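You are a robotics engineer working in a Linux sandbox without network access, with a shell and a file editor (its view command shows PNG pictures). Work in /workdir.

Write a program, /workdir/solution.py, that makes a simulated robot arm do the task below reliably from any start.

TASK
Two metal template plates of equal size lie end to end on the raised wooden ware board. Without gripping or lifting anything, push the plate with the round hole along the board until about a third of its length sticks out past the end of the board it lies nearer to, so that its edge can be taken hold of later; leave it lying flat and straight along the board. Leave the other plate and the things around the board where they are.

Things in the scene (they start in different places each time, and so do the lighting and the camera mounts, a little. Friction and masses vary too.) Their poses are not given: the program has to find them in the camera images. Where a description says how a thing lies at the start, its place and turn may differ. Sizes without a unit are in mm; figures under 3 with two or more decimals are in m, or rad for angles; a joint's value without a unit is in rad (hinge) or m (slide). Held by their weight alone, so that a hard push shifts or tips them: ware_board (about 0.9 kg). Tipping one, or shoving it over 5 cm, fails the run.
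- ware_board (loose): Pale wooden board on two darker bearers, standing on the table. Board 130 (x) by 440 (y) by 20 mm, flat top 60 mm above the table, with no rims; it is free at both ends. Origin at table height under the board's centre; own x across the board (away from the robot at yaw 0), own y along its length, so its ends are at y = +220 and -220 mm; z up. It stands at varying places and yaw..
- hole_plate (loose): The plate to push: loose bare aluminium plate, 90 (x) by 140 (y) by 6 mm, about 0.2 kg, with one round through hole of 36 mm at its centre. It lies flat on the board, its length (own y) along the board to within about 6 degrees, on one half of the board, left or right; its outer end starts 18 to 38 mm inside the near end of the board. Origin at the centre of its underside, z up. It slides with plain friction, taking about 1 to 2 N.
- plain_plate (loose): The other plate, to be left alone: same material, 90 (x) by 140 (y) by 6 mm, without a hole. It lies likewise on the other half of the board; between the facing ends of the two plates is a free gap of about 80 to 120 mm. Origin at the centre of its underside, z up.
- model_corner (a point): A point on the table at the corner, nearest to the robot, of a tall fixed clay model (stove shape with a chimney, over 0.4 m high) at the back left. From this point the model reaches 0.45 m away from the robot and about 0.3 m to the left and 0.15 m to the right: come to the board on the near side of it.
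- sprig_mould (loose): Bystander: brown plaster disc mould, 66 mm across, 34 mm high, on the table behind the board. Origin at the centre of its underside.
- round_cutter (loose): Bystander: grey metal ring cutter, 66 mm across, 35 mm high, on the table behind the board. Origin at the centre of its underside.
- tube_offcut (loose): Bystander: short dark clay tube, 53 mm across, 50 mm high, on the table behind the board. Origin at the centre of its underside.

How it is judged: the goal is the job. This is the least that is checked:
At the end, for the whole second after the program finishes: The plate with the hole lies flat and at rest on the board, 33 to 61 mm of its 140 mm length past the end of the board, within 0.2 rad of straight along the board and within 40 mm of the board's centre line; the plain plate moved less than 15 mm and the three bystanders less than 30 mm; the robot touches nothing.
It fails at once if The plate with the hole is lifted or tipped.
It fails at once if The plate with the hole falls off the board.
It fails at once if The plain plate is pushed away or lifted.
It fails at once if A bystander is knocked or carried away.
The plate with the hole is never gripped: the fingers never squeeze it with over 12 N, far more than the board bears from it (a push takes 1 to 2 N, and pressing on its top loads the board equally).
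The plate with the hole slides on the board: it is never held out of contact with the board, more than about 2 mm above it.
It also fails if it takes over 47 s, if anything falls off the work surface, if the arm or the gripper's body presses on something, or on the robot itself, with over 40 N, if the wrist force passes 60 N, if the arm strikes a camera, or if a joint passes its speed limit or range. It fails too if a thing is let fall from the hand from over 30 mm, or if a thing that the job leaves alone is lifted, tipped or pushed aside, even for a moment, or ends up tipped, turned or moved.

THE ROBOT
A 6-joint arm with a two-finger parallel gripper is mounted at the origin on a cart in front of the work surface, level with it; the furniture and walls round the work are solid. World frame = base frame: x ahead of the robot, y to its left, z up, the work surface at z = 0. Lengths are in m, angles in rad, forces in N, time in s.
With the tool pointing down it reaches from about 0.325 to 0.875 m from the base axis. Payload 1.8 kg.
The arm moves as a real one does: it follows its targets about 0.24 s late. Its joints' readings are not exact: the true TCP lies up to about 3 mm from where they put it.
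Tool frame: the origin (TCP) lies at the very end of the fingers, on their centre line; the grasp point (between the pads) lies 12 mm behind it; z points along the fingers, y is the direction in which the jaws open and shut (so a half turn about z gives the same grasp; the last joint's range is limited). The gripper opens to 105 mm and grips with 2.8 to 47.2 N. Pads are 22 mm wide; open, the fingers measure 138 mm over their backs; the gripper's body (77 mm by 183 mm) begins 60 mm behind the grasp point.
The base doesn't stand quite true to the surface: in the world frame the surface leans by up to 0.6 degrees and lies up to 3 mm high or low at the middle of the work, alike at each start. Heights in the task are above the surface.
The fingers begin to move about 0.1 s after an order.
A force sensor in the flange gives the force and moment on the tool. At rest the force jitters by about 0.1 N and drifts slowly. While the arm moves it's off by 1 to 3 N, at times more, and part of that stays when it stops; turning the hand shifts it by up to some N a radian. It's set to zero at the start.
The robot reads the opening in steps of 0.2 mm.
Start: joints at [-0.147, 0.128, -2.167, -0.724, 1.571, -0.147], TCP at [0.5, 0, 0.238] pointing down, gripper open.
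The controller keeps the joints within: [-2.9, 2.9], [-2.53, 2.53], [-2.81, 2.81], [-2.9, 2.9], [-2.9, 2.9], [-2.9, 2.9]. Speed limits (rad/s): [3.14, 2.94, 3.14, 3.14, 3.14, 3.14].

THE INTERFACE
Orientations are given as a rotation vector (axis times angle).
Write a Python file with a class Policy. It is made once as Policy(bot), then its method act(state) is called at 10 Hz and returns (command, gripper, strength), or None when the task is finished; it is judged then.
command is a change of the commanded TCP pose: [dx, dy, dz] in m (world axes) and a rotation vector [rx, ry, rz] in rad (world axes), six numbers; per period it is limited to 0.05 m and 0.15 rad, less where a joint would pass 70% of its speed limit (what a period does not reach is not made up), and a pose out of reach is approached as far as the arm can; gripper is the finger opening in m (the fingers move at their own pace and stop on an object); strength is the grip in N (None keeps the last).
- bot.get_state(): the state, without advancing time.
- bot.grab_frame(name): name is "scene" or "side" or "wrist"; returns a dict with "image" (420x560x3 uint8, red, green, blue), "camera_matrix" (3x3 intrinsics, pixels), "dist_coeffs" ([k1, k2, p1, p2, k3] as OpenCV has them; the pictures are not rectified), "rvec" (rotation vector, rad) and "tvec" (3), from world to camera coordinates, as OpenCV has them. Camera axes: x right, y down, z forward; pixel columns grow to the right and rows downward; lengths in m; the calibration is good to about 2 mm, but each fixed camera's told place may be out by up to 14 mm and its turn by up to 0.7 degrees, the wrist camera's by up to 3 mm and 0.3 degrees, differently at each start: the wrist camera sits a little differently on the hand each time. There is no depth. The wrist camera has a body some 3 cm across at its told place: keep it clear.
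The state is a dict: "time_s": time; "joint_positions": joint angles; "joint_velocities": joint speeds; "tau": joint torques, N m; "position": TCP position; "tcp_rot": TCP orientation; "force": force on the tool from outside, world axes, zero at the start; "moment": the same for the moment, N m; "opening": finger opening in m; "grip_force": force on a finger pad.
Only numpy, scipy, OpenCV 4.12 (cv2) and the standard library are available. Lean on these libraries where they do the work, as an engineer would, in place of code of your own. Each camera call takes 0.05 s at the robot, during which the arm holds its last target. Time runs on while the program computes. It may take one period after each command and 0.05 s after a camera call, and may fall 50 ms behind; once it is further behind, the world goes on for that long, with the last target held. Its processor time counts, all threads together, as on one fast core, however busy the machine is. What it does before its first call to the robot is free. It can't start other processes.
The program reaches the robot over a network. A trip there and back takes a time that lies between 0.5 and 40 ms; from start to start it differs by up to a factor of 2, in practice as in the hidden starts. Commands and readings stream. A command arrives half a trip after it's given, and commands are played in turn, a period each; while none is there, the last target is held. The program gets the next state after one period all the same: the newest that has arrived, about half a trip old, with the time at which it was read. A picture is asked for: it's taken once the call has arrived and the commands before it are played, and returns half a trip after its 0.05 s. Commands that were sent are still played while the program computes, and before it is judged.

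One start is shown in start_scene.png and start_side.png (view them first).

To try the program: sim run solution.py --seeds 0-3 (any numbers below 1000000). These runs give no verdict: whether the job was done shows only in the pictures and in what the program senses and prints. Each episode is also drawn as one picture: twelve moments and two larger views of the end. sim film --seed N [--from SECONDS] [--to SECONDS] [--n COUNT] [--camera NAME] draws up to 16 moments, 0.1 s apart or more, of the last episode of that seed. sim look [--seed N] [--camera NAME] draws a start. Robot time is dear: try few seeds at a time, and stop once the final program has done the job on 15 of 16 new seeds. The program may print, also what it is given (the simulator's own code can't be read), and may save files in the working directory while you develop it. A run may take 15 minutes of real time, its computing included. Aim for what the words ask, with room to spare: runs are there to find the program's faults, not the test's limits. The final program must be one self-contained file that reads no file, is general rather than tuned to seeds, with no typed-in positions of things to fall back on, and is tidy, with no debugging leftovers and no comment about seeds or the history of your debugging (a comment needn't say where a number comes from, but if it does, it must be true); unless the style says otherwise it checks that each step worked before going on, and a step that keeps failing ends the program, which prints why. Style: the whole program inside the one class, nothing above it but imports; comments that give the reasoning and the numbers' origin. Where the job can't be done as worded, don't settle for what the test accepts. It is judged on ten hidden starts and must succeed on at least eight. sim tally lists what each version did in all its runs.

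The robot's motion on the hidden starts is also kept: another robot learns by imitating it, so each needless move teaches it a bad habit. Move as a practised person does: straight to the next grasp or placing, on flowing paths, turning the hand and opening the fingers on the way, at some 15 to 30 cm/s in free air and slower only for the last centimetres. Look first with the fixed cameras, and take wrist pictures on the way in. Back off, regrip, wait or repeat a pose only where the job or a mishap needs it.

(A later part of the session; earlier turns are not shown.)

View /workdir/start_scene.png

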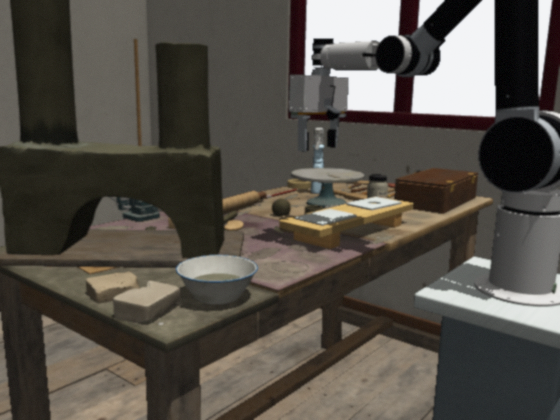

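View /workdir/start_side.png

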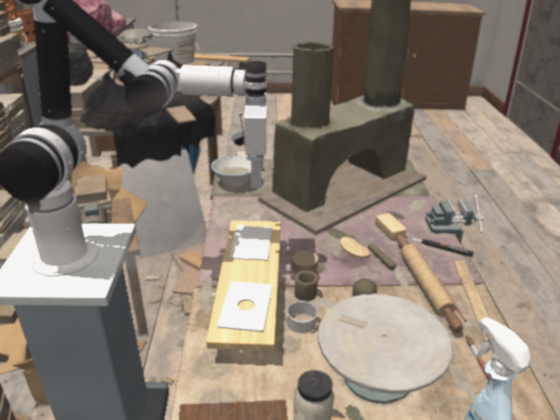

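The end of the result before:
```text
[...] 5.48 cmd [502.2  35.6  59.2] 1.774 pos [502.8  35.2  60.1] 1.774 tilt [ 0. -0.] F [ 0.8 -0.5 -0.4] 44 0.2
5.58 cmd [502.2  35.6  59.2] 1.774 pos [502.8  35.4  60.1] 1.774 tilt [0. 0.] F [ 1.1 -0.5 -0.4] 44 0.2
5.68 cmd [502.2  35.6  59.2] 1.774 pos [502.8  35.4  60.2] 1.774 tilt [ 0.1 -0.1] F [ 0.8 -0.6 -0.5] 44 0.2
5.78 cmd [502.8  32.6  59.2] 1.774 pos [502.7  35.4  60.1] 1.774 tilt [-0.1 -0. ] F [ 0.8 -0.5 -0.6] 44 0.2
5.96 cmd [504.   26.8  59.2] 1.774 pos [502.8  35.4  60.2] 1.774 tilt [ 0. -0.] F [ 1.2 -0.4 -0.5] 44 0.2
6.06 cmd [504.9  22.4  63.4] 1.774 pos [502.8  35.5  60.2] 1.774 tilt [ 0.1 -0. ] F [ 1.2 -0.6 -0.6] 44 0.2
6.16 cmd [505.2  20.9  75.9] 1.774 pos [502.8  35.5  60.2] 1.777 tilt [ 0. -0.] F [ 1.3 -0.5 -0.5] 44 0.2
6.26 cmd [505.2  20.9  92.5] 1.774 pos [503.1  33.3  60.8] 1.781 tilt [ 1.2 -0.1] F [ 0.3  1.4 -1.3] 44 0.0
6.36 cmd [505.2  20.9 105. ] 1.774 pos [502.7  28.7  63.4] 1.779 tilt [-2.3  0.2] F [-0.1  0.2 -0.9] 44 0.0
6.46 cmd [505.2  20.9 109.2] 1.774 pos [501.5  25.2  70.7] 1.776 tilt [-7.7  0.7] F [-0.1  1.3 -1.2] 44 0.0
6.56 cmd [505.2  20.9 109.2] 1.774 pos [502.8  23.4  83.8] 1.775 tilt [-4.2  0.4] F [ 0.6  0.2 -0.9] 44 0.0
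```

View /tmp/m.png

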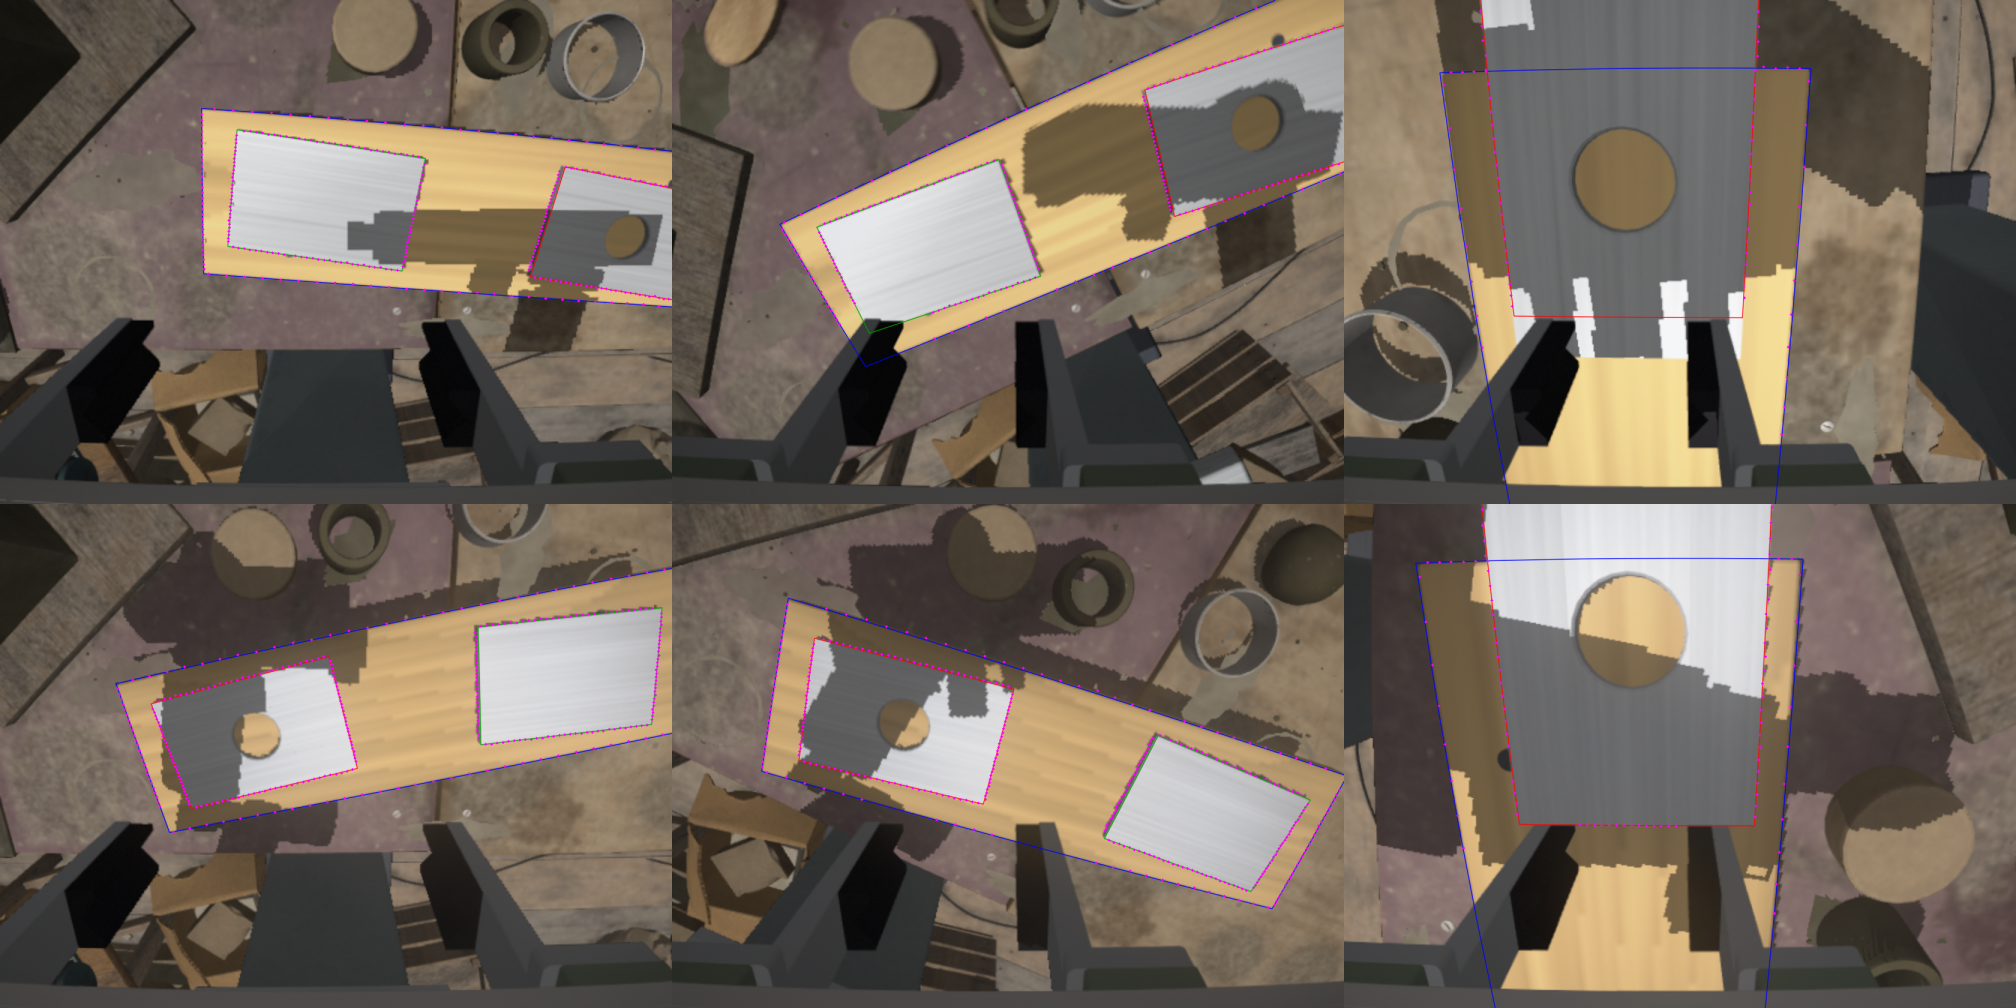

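```bash
cd /workdir; cat > dev/j.py <<'E'
import sys,pickle,numpy as np
np.set_printoptions(precision=1,suppress=True,linewidth=220)
for n in sys.argv[1:]:
    log,frames,fits=pickle.load(open(n,'rb'))
    q0=log[27][0]['joint_positions']; print(np.array2string(q0,precision=3))
    for st,t in log[12:]:
        print(f"{st['time_s']:.2f} zc {t[2]*1e3:.1f} z {st['position'][2]*1e3:.1f}",(st['joint_positions']-q0)*1000,st['joint_velocities'][:4]*1000,st['tau'][:4])
E
python3 dev/j.py data/run_*.pkl; python3 -c "import matplotlib; print(matplotlib.__version__)"
```

```text
[-0.441  0.672 -2.23  -1.332  1.571  1.214]
1.46 zc 78.5 z 136.4 [  86.8 -242.9   -6.5  220.7   -0.  -402.9] [-230.3  500.6   -2.  -490.5] [-14.1   2.8   1.3  -6.6]
1.56 zc 70.7 z 120.3 [  63.6 -193.    -6.5  173.5    0.  -290.9] [-228.   493.7    2.4 -447. ] [-13.4  -2.1   5.5  -6.4]
1.66 zc 65.9 z 104.2 [  41.8 -145.8   -6.3  132.3   -0.  -185.3] [-199.4  442.9    0.6 -374.8] [-11.5  -8.5  12.7  -6.4]
1.76 zc 64.4 z 90.2 [  24.5 -105.5   -6.2   98.3    0.  -103. ] [-141.4  360.    13.4 -298.6] [ -9.8 -13.5  17.3  -6.5]
1.86 zc 63.4 z 80.4 [ 13.9 -74.7  -3.3  71.5  -0.  -52. ] [ -72.9  256.7   25.9 -231.4] [ -9.7 -16.1  15.2  -6.3]
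1.96 zc 62.4 z 74.1 [  8.5 -54.   -1.5  52.   -0.  -24.8] [ -40.9  165.9    8.4 -167.6] [-11.1 -14.1  15.1  -6.2]
2.06 zc 61.4 z 70.0 [  5.  -40.5  -0.8  38.5   0.  -11.4] [ -25.2  105.8    5.3 -104.1] [-11.2 -12.4  14.9  -6.1]
2.16 zc 60.4 z 67.3 [  2.9 -31.8  -0.3  30.2  -0.1  -5.1] [-19.3  68.9   3.9 -71.2] [-11.3 -10.6  14.7  -6.1]
2.26 zc 59.4 z 65.3 [  1.5 -25.8  -0.3  24.4  -0.   -2.3] [-10.8  52.3  -1.8 -45.7] [-11.4  -9.4  14.6  -6.1]
2.36 zc 58.4 z 63.7 [  0.8 -21.   -0.1  19.9  -0.   -0.9] [ -3.2  40.9  -1.5 -40. ] [-11.4  -8.9  14.6  -6.1]
2.46 zc 57.4 z 62.4 [  0.4 -17.   -0.1  16.2   0.1  -0.4] [ -4.2  39.1   1.  -39.5] [-11.5  -8.7  14.6  -6.1]
2.56 zc 56.4 z 61.1 [  0.1 -13.2  -0.1  12.7   0.   -0.2] [ -2.9  38.2   0.4 -35.1] [-11.5  -8.7  14.5  -6.1]
2.66 zc 55.4 z 59.9 [-0.  -9.7 -0.1  9.4  0.  -0.1] [ -0.8  31.2   1.  -33.8] [-11.5  -8.6  14.4  -6.1]
2.76 zc 54.4 z 58.9 [-0.  -6.4 -0.1  6.3 -0.   0. ] [ -2.   33.4  -1.3 -30.8] [-11.5  -8.6  14.4  -6.1]
2.86 zc 53.4 z 57.8 [-0.1 -3.2 -0.1  3.1  0.   0. ] [ -0.2  29.8  -0.1 -28.6] [-11.6  -8.6  14.3  -6.1]
2.96 zc 52.4 z 56.8 [0. 0. 0. 0. 0. 0.] [ -2.2  29.5   1.6 -42.1] [-11.5  -8.6  14.3  -6.1]
3.06 zc 59.4 z 56.6 [-0.   2.4  0.  -5.3  0.1 -0.4] [ -0.1  21.7   3.  -48. ] [-11.5  -4.9  14.4  -4.9]
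3.16 zc 59.4 z 56.5 [ -0.    4.4   0.1 -10.    0.2  -0.4] [ -0.4  14.8   1.2 -33.9] [-11.5  -6.2  14.4  -3.8]
3.26 zc 59.4 z 56.5 [  0.    4.7   0.1 -10.6   0.1  -0.4] [-1.1 -1.8  0.8  0.8] [-11.6 -29.   14.3  -1.5]
3.36 zc 59.4 z 56.6 [ -0.    4.4   0.1 -10.1   0.1  -0.4] [ -1.6 -12.5   5.9  38.4] [-11.8 -40.2  14.3   0.6]
3.46 zc 59.4 z 56.7 [ 0.   2.3  1.1 -4.3  0.  -0.3] [ -0.6 -29.    6.6  75.2] [-14.2 -43.6  12.6   0.2]
3.56 zc 59.3 z 57.1 [-1.7 -1.5  1.1  3.8 -0.  -0.4] [-31.2 -41.1   0.7  67.1] [-13.  -42.1  14.1  -0.8]
3.66 zc 59.2 z 58.1 [-5.9 -5.1  1.4  8.4  0.1 -3.8] [-53.5 -30.4  24.2  39.6] [-13.4 -40.   15.6  -0.7]
3.76 zc 59.1 z 59.5 [-12.7  -7.1   4.9  12.    0.  -11.3] [-78.4 -10.   39.4  37.9] [-13.6 -39.5  14.7  -0.6]
3.86 zc 59.1 z 59.9 [-21.8  -7.3   9.   16.1   0.3 -20.3] [-97.4   2.3  37.2  45.8] [-13.5 -38.7  15.   -0.7]
3.96 zc 59.0 z 60.4 [-32.7  -7.2  13.8  20.4   0.1 -31.7] [-117.2   -0.3   52.7   41.8] [-13.5 -34.1  15.4  -0.8]
4.06 zc 58.9 z 61.2 [-44.4  -7.3  19.6  24.6   0.  -43.7] [-117.4   -0.1   60.5   45.4] [-13.2 -27.2  15.4  -0.8]
4.16 zc 58.8 z 62.1 [-56.5  -7.3  25.7  29.    0.1 -55.9] [-121.4   -1.5   65.5   43.4] [-13.2 -17.8  15.4  -0.7]
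4.26 zc 58.8 z 63.1 [-68.5  -7.2  32.4  33.4  -0.  -68. ] [-120.4   -1.2   67.5   49.1] [-12.8  -5.7  15.2  -0.6]
4.36 zc 58.7 z 63.1 [-80.6  -5.3  39.2  38.1  -0.  -80.1] [-119.1   34.5   67.    52.9] [-12.8  -5.8  15.2  -0.6]
4.46 zc 58.6 z 62.3 [-92.2  -1.1  46.5  41.8   0.3 -92.3] [-109.4   37.    84.2   22.7] [-13.7  -7.3  14.1   0.6]
4.56 zc 58.5 z 62.2 [-103.6    1.9   54.7   45.8    0.3 -104.1] [-115.5   25.2   76.6   53. ] [-14.6  -6.2  13.3   0.8]
4.66 zc 58.5 z 62.1 [-115.1    4.1   62.3   51.3    0.3 -115.8] [-114.4   23.1   76.6   54.3] [-14.2  -5.4  13.6   0.7]
4.76 zc 58.5 z 62.1 [-126.5    6.4   70.    56.7    0.3 -127. ] [-111.    22.7   77.    51.8] [-13.7  -5.7  13.6   0.6]
4.86 zc 58.4 z 62.1 [-136.6    8.6   77.1   61.4    0.3 -136.9] [-94.2  19.4  65.4  45.7] [-13.2  -6.1  13.4   0.7]
4.96 zc 58.4 z 62.1 [-144.7   10.3   82.9   65.3    0.3 -144.8] [-68.5  13.1  50.2  34. ] [-12.7  -6.3  13.2   0.7]
5.06 zc 58.4 z 62.1 [-150.3   11.6   87.    68.1    0.3 -150.2] [-44.2  12.2  34.1  22.3] [-12.4  -6.4  13.2   0.7]
5.16 zc 58.4 z 62.0 [-153.5   12.3   89.4   69.7    0.3 -153.4] [-23.8   4.6  17.4  11.2] [-12.6  -6.3  13.2   0.6]
5.26 zc 58.4 z 62.0 [-155.1   12.6   90.5   70.7    0.3 -155. ] [-11.8   1.5   6.8   7.6] [-12.9  -6.2  13.3   0.7]
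5.36 zc 58.4 z 62.0 [-155.8   12.8   91.1   71.1    0.3 -155.8] [-5.3 -0.6  4.   0.5] [-13.1  -6.1  13.4   0.6]
5.46 zc 58.4 z 62.0 [-156.1   12.8   91.3   71.2    0.3 -156.1] [-2.6 -1.6 -1.5  0.9] [-13.2  -6.1  13.4   0.7]
5.56 zc 58.4 z 62.0 [-156.2   12.9   91.4   71.4    0.3 -156.3] [-1.  -0.   0.7 -3. ] [-13.2  -6.1  13.4   0.6]
5.66 zc 58.4 z 62.0 [-156.3   12.9   91.4   71.4    0.3 -156.4] [-1.7 -0.3  0.7  1.7] [-13.2  -6.1  13.4   0.7]
5.76 zc 58.4 z 62.0 [-156.3   12.9   91.4   71.4    0.4 -156.4] [ 0.9 -2.7  2.2 -0.5] [-13.2  -6.   13.4   0.6]
5.92 zc 58.4 z 62.0 [-156.3   12.8   91.4   71.4    0.4 -156.4] [ 2.4 -0.1  0.9 -0.4] [-12.5  -6.2  13.2   0.6]
6.03 zc 62.6 z 62.0 [-156.2   12.9   91.5   71.4    0.3 -156.5] [ 2.7 -1.1 -0.4  0.8] [-6.4 -8.1 10.6  0.1]
6.12 zc 75.1 z 62.0 [-156.3   12.9   91.5   71.4    0.3 -155.5] [-2.5  2.6  2.6  2.8] [  6.3 -14.8   4.5  -1. ]
6.22 zc 91.8 z 62.0 [-155.8   12.9   91.5   71.4   -0.3 -149.6] [21.3 -1.4 -1.   2.4] [ 14.6 -43.5  -2.4  -0. ]
6.33 zc 104.3 z 62.4 [-151.5    6.7   88.5   81.6    0.1 -142.8] [  65.5 -150.4  -75.9  222.2] [ 14.  -70.3  -1.7  -0.2]
6.42 zc 108.4 z 69.5 [-144.4  -19.8   82.1  109.1    0.1 -138.2] [  65.6 -361.8  -32.8  315.5] [ 10.2 -63.3   1.3  -0.5]
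6.53 zc 108.4 z 83.9 [-140.1  -58.9   81.5  142.8    0.1 -136.3] [  23.5 -388.     0.9  348. ] [ 10.1 -40.9   3.3  -0.3]
[-0.236  0.659 -2.254 -1.342  1.571 -2.01 ]
1.48 zc 88.5 z 147.3 [  36.2 -265.4   16.9  266.9    0.   655.5] [ -67.9  428.8  -54.1 -479. ] [-12.3   3.    1.2  -6.6]
1.58 zc 78.5 z 133.0 [  29.6 -221.6   12.5  219.1    0.   515.8] [ -66.5  444.1  -36.  -476.7] [-12.2   1.3   0.8  -6.6]
1.68 zc 71.3 z 118.8 [  23.  -177.2   10.1  173.1    0.   374.5] [ -64.5  437.8  -13.1 -442.7] [-12.   -2.4   0.5  -6.5]
1.78 zc 67.0 z 105.3 [  16.7 -135.1    9.7  131.7    0.   241.1] [ -56.3  397.8   -1.  -384.6] [-11.5  -7.7   0.2  -6.5]
1.88 zc 65.6 z 93.5 [ 11.5 -98.7   9.7  97.   -0.  135.2] [ -42.2  324.8   -0.3 -309.6] [-11.  -11.9   0.7  -6.4]
1.98 zc 64.6 z 84.3 [  8.3 -70.4   9.7  69.9   0.   68.5] [ -22.7  242.9    0.8 -231.7] [-10.9 -14.5   0.7  -6.3]
2.08 zc 63.6 z 78.0 [  6.6 -50.9   9.7  50.9   0.   33. ] [ -12.   153.3   -2.6 -158. ] [-11.8 -13.8  -0.9  -6.4]
2.18 zc 62.6 z 74.0 [  4.9 -38.4   8.2  36.9   0.   15.3] [ -18.5  104.1  -36.1 -107.5] [-11.8 -10.8  -1.8  -6.1]
2.28 zc 61.6 z 70.1 [  3.1 -29.6   4.7  28.3  -0.    6.9] [-20.3  75.3 -26.  -71.5] [-11.4 -10.   -1.2  -6.2]
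2.38 zc 60.6 z 67.5 [  1.7 -23.2   2.7  22.1   0.1   3.1] [-11.7  57.2 -16.2 -52.7] [-11.3  -9.3  -1.5  -6.2]
2.48 zc 59.6 z 65.5 [  0.8 -18.2   1.6  17.4   0.1   1.4] [ -6.7  47.6  -9.3 -43.7] [-11.4  -8.7  -1.6  -6.1]
2.58 zc 58.6 z 64.0 [  0.3 -14.1   0.9  13.5   0.    0.6] [ -5.8  36.5  -4.  -35.8] [-11.4  -8.4  -1.6  -6.1]
2.68 zc 57.6 z 62.6 [  0.1 -10.3   0.4   9.9   0.    0.2] [ -1.3  39.2  -0.5 -38.3] [-11.5  -8.3  -1.7  -6.1]
2.78 zc 56.6 z 61.4 [ 0.  -6.7  0.2  6.6  0.   0.1] [ -0.5  37.   -0.4 -33.8] [-11.5  -8.3  -1.8  -6.1]
2.88 zc 55.6 z 60.3 [-0.1 -3.3  0.1  3.2  0.   0. ] [  0.1  33.6  -2.6 -30.5] [-11.5  -8.3  -1.8  -6.1]
2.98 zc 54.6 z 59.2 [0. 0. 0. 0. 0. 0.] [  0.6  33.   -3.  -33. ] [-11.5  -8.3  -1.9  -6.1]
3.08 zc 53.6 z 58.2 [-0.   3.2  0.  -3.2  0.  -0. ] [ -0.2  32.5   0.2 -32.4] [-11.5  -8.2  -1.9  -6.1]
3.18 zc 60.2 z 57.4 [ 0.   6.3 -0.  -7.2  0.1 -0.2] [ -0.8  29.2   6.4 -63.6] [-11.5  -7.   -1.9  -5.4]
3.28 zc 60.2 z 57.3 [ -0.    8.6   0.1 -12.4   0.1  -0.1] [ -0.7  18.9   1.5 -41.6] [-11.5  -6.6  -1.9  -4.3]
3.38 zc 60.2 z 57.3 [  0.1   9.    0.1 -13.4   0.2  -0.1] [-0.7  1.2 -0.5 -0.4] [-11.5 -26.7  -2.   -2.3]
3.48 zc 60.2 z 57.3 [  0.    8.9   0.  -13.3   0.2  -0.1] [ 0.5 -4.1 -2.4  7.8] [-11.3 -40.2  -2.    0.4]
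3.58 zc 60.1 z 57.4 [-0.1  7.2  0.1 -9.6  0.1  0. ] [ -1.6 -27.8  -4.5  64.6] [ -9.2 -43.6  -2.7   0.2]
3.68 zc 60.0 z 57.8 [-0.1  3.3 -0.7 -2.5  0.   0. ] [  0.4 -44.5 -27.   41.7] [ -2.1 -42.6  -2.3  -0.8]
3.78 zc 59.9 z 59.1 [-0.  -1.3 -3.4 -0.7  0.   3.3] [ -0.9 -44.1 -26.8   0.1] [ 12.8 -40.4  -2.1  -0.7]
3.88 zc 59.9 z 60.0 [ 3.9 -4.8 -6.6 -0.8 -0.  10.7] [ 83.5 -30.2 -39.6   3.9] [ 15.6 -39.8  -2.4  -1.4]
3.98 zc 59.8 z 60.0 [ 15.   -7.2 -11.2  -0.7   0.   20.5] [131.7 -20.  -50.1  -0.2] [ 13.8 -40.4  -2.3  -3.3]
4.08 zc 59.7 z 59.4 [ 28.8  -8.8 -16.4  -0.8  -0.   31.9] [144.1 -14.3 -51.4  -1.1] [ 13.3 -40.6  -2.4  -6.2]
4.18 zc 59.6 z 59.5 [ 43.1 -10.  -22.1  -6.    0.   44.4] [142.8 -11.8 -55.8 -73.3] [ 12.7 -40.9  -2.2  -6.1]
4.28 zc 59.5 z 60.0 [ 57.  -11.2 -27.5 -12.6  -0.   57.3] [138.7 -12.8 -55.7 -59.1] [ 12.7 -40.8  -2.3  -6.1]
4.38 zc 59.4 z 60.2 [ 70.7 -12.2 -32.8 -18.2  -0.   70.5] [135.7  -9.4 -51.9 -50.2] [ 12.7 -40.7  -2.3  -6.2]
4.48 zc 59.4 z 60.3 [ 84.1 -13.1 -37.8 -23.1  -0.   83.9] [134.8  -7.1 -48.8 -48.5] [ 12.8 -40.6  -2.3  -6.1]
4.58 zc 59.3 z 60.3 [ 97.7 -13.8 -42.4 -27.6  -0.   97.5] [134.1  -7.7 -44.2 -44.2] [ 12.9 -40.5  -2.3  -6.1]
4.68 zc 59.2 z 60.4 [111.3 -14.5 -46.8 -31.7  -0.1 111.1] [135.3  -7.  -39.6 -41.5] [ 12.8 -40.3  -2.4  -6.1]
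4.78 zc 59.2 z 60.4 [124.7 -15.1 -50.8 -35.5  -0.  124.4] [131.1  -5.7 -37.6 -32.6] [ 12.3 -40.1  -2.5  -6. ]
4.88 zc 59.2 z 60.4 [136.8 -15.6 -54.1 -38.5  -0.  136.5] [113.9  -1.6 -29.2 -25.9] [ 11.6 -39.8  -2.5  -6. ]
4.98 zc 59.2 z 60.3 [146.7 -15.9 -56.7 -40.7   0.  146.1] [ 87.2  -2.1 -22.  -18.2] [ 11.  -39.8  -2.5  -6. ]
5.08 zc 59.2 z 60.2 [153.6 -16.2 -58.5 -42.3  -0.  152.9] [ 51.4   0.4 -13.  -11.4] [ 10.7 -39.9  -2.4  -6. ]
5.18 zc 59.2 z 60.2 [157.5 -16.2 -59.4 -43.1  -0.  157. ] [25.6 -0.1 -6.  -6.7] [ 10.8 -39.9  -2.4  -6. ]
5.28 zc 59.2 z 60.2 [159.2 -16.3 -59.9 -43.6  -0.  159. ] [12.4  3.2 -4.5 -3.2] [ 11.2 -39.9  -2.5  -5.9]
5.38 zc 59.2 z 60.1 [160.  -16.2 -60.1 -43.8  -0.  160. ] [ 5.3 -1.7  0.3  0.8] [ 11.4 -39.9  -2.5  -6. ]
5.48 zc 59.2 z 60.1 [160.3 -16.2 -60.2 -43.9  -0.  160.5] [-0.7  0.7  2.3 -0.9] [ 11.5 -39.8  -2.5  -5.9]
5.58 zc 59.2 z 60.1 [160.5 -16.2 -60.2 -43.9   0.  160.6] [ 0.4  1.  -0.5 -3. ] [ 11.5 -39.8  -2.5  -6. ]
5.68 zc 59.2 z 60.2 [160.6 -16.3 -60.4 -44.   -0.  160.8] [ 1.3  1.1 -1.5  0.2] [ 11.5 -39.9  -2.5  -6. ]
5.78 zc 59.2 z 60.1 [160.7 -16.2 -60.3 -43.9  -0.  160.8] [ 0.2 -0.2  1.6  1.3] [ 11.5 -39.9  -2.5  -6. ]
5.96 zc 59.2 z 60.2 [160.7 -16.3 -60.3 -44.   -0.  160.8] [-2.1 -0.8 -2.  -1. ] [ 10.9 -39.8  -2.5  -5.9]
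6.06 zc 63.4 z 60.2 [160.8 -16.3 -60.3 -43.9  -0.  160.8] [ 2.5 -1.9 -0.5 -1.9] [  3.8 -39.3  -1.6  -5.7]
6.16 zc 75.9 z 60.2 [160.7 -16.3 -60.3 -44.    0.  157.6] [ 2.4 -1.9  0.6 -1.2] [-13.9 -40.3   1.1  -4.9]
6.26 zc 92.5 z 60.8 [156.5 -17.6 -60.4 -43.9   0.1 149.6] [-82.6 -43.2   2.   -0.7] [-14.7 -51.5   5.4  -1. ]
6.36 zc 105.0 z 63.4 [147.3 -28.8 -60.4 -29.2   0.  142.3] [ -93.1 -193.8   -3.6  279.9] [-11.3 -63.6  11.2  -0.2]
6.46 zc 109.2 z 70.7 [140.  -57.4 -60.3   4.9   0.  137.6] [ -53.5 -367.2   13.2  387.9] [ -9.9 -60.   15.9  -0.3]
6.56 zc 109.2 z 83.8 [136.7 -98.3 -56.6  46.    0.  135.2] [ -19.5 -425.8   43.6  415. ] [-10.8 -43.4  14.7  -0.2]
Traceback (most recent call last):
  File "<string>", line 1, in <module>
    import matplotlib; print(matplotlib.__version__)
    ^^^^^^^^^^^^^^^^^
ModuleNotFoundError: No module named 'matplotlib'
```

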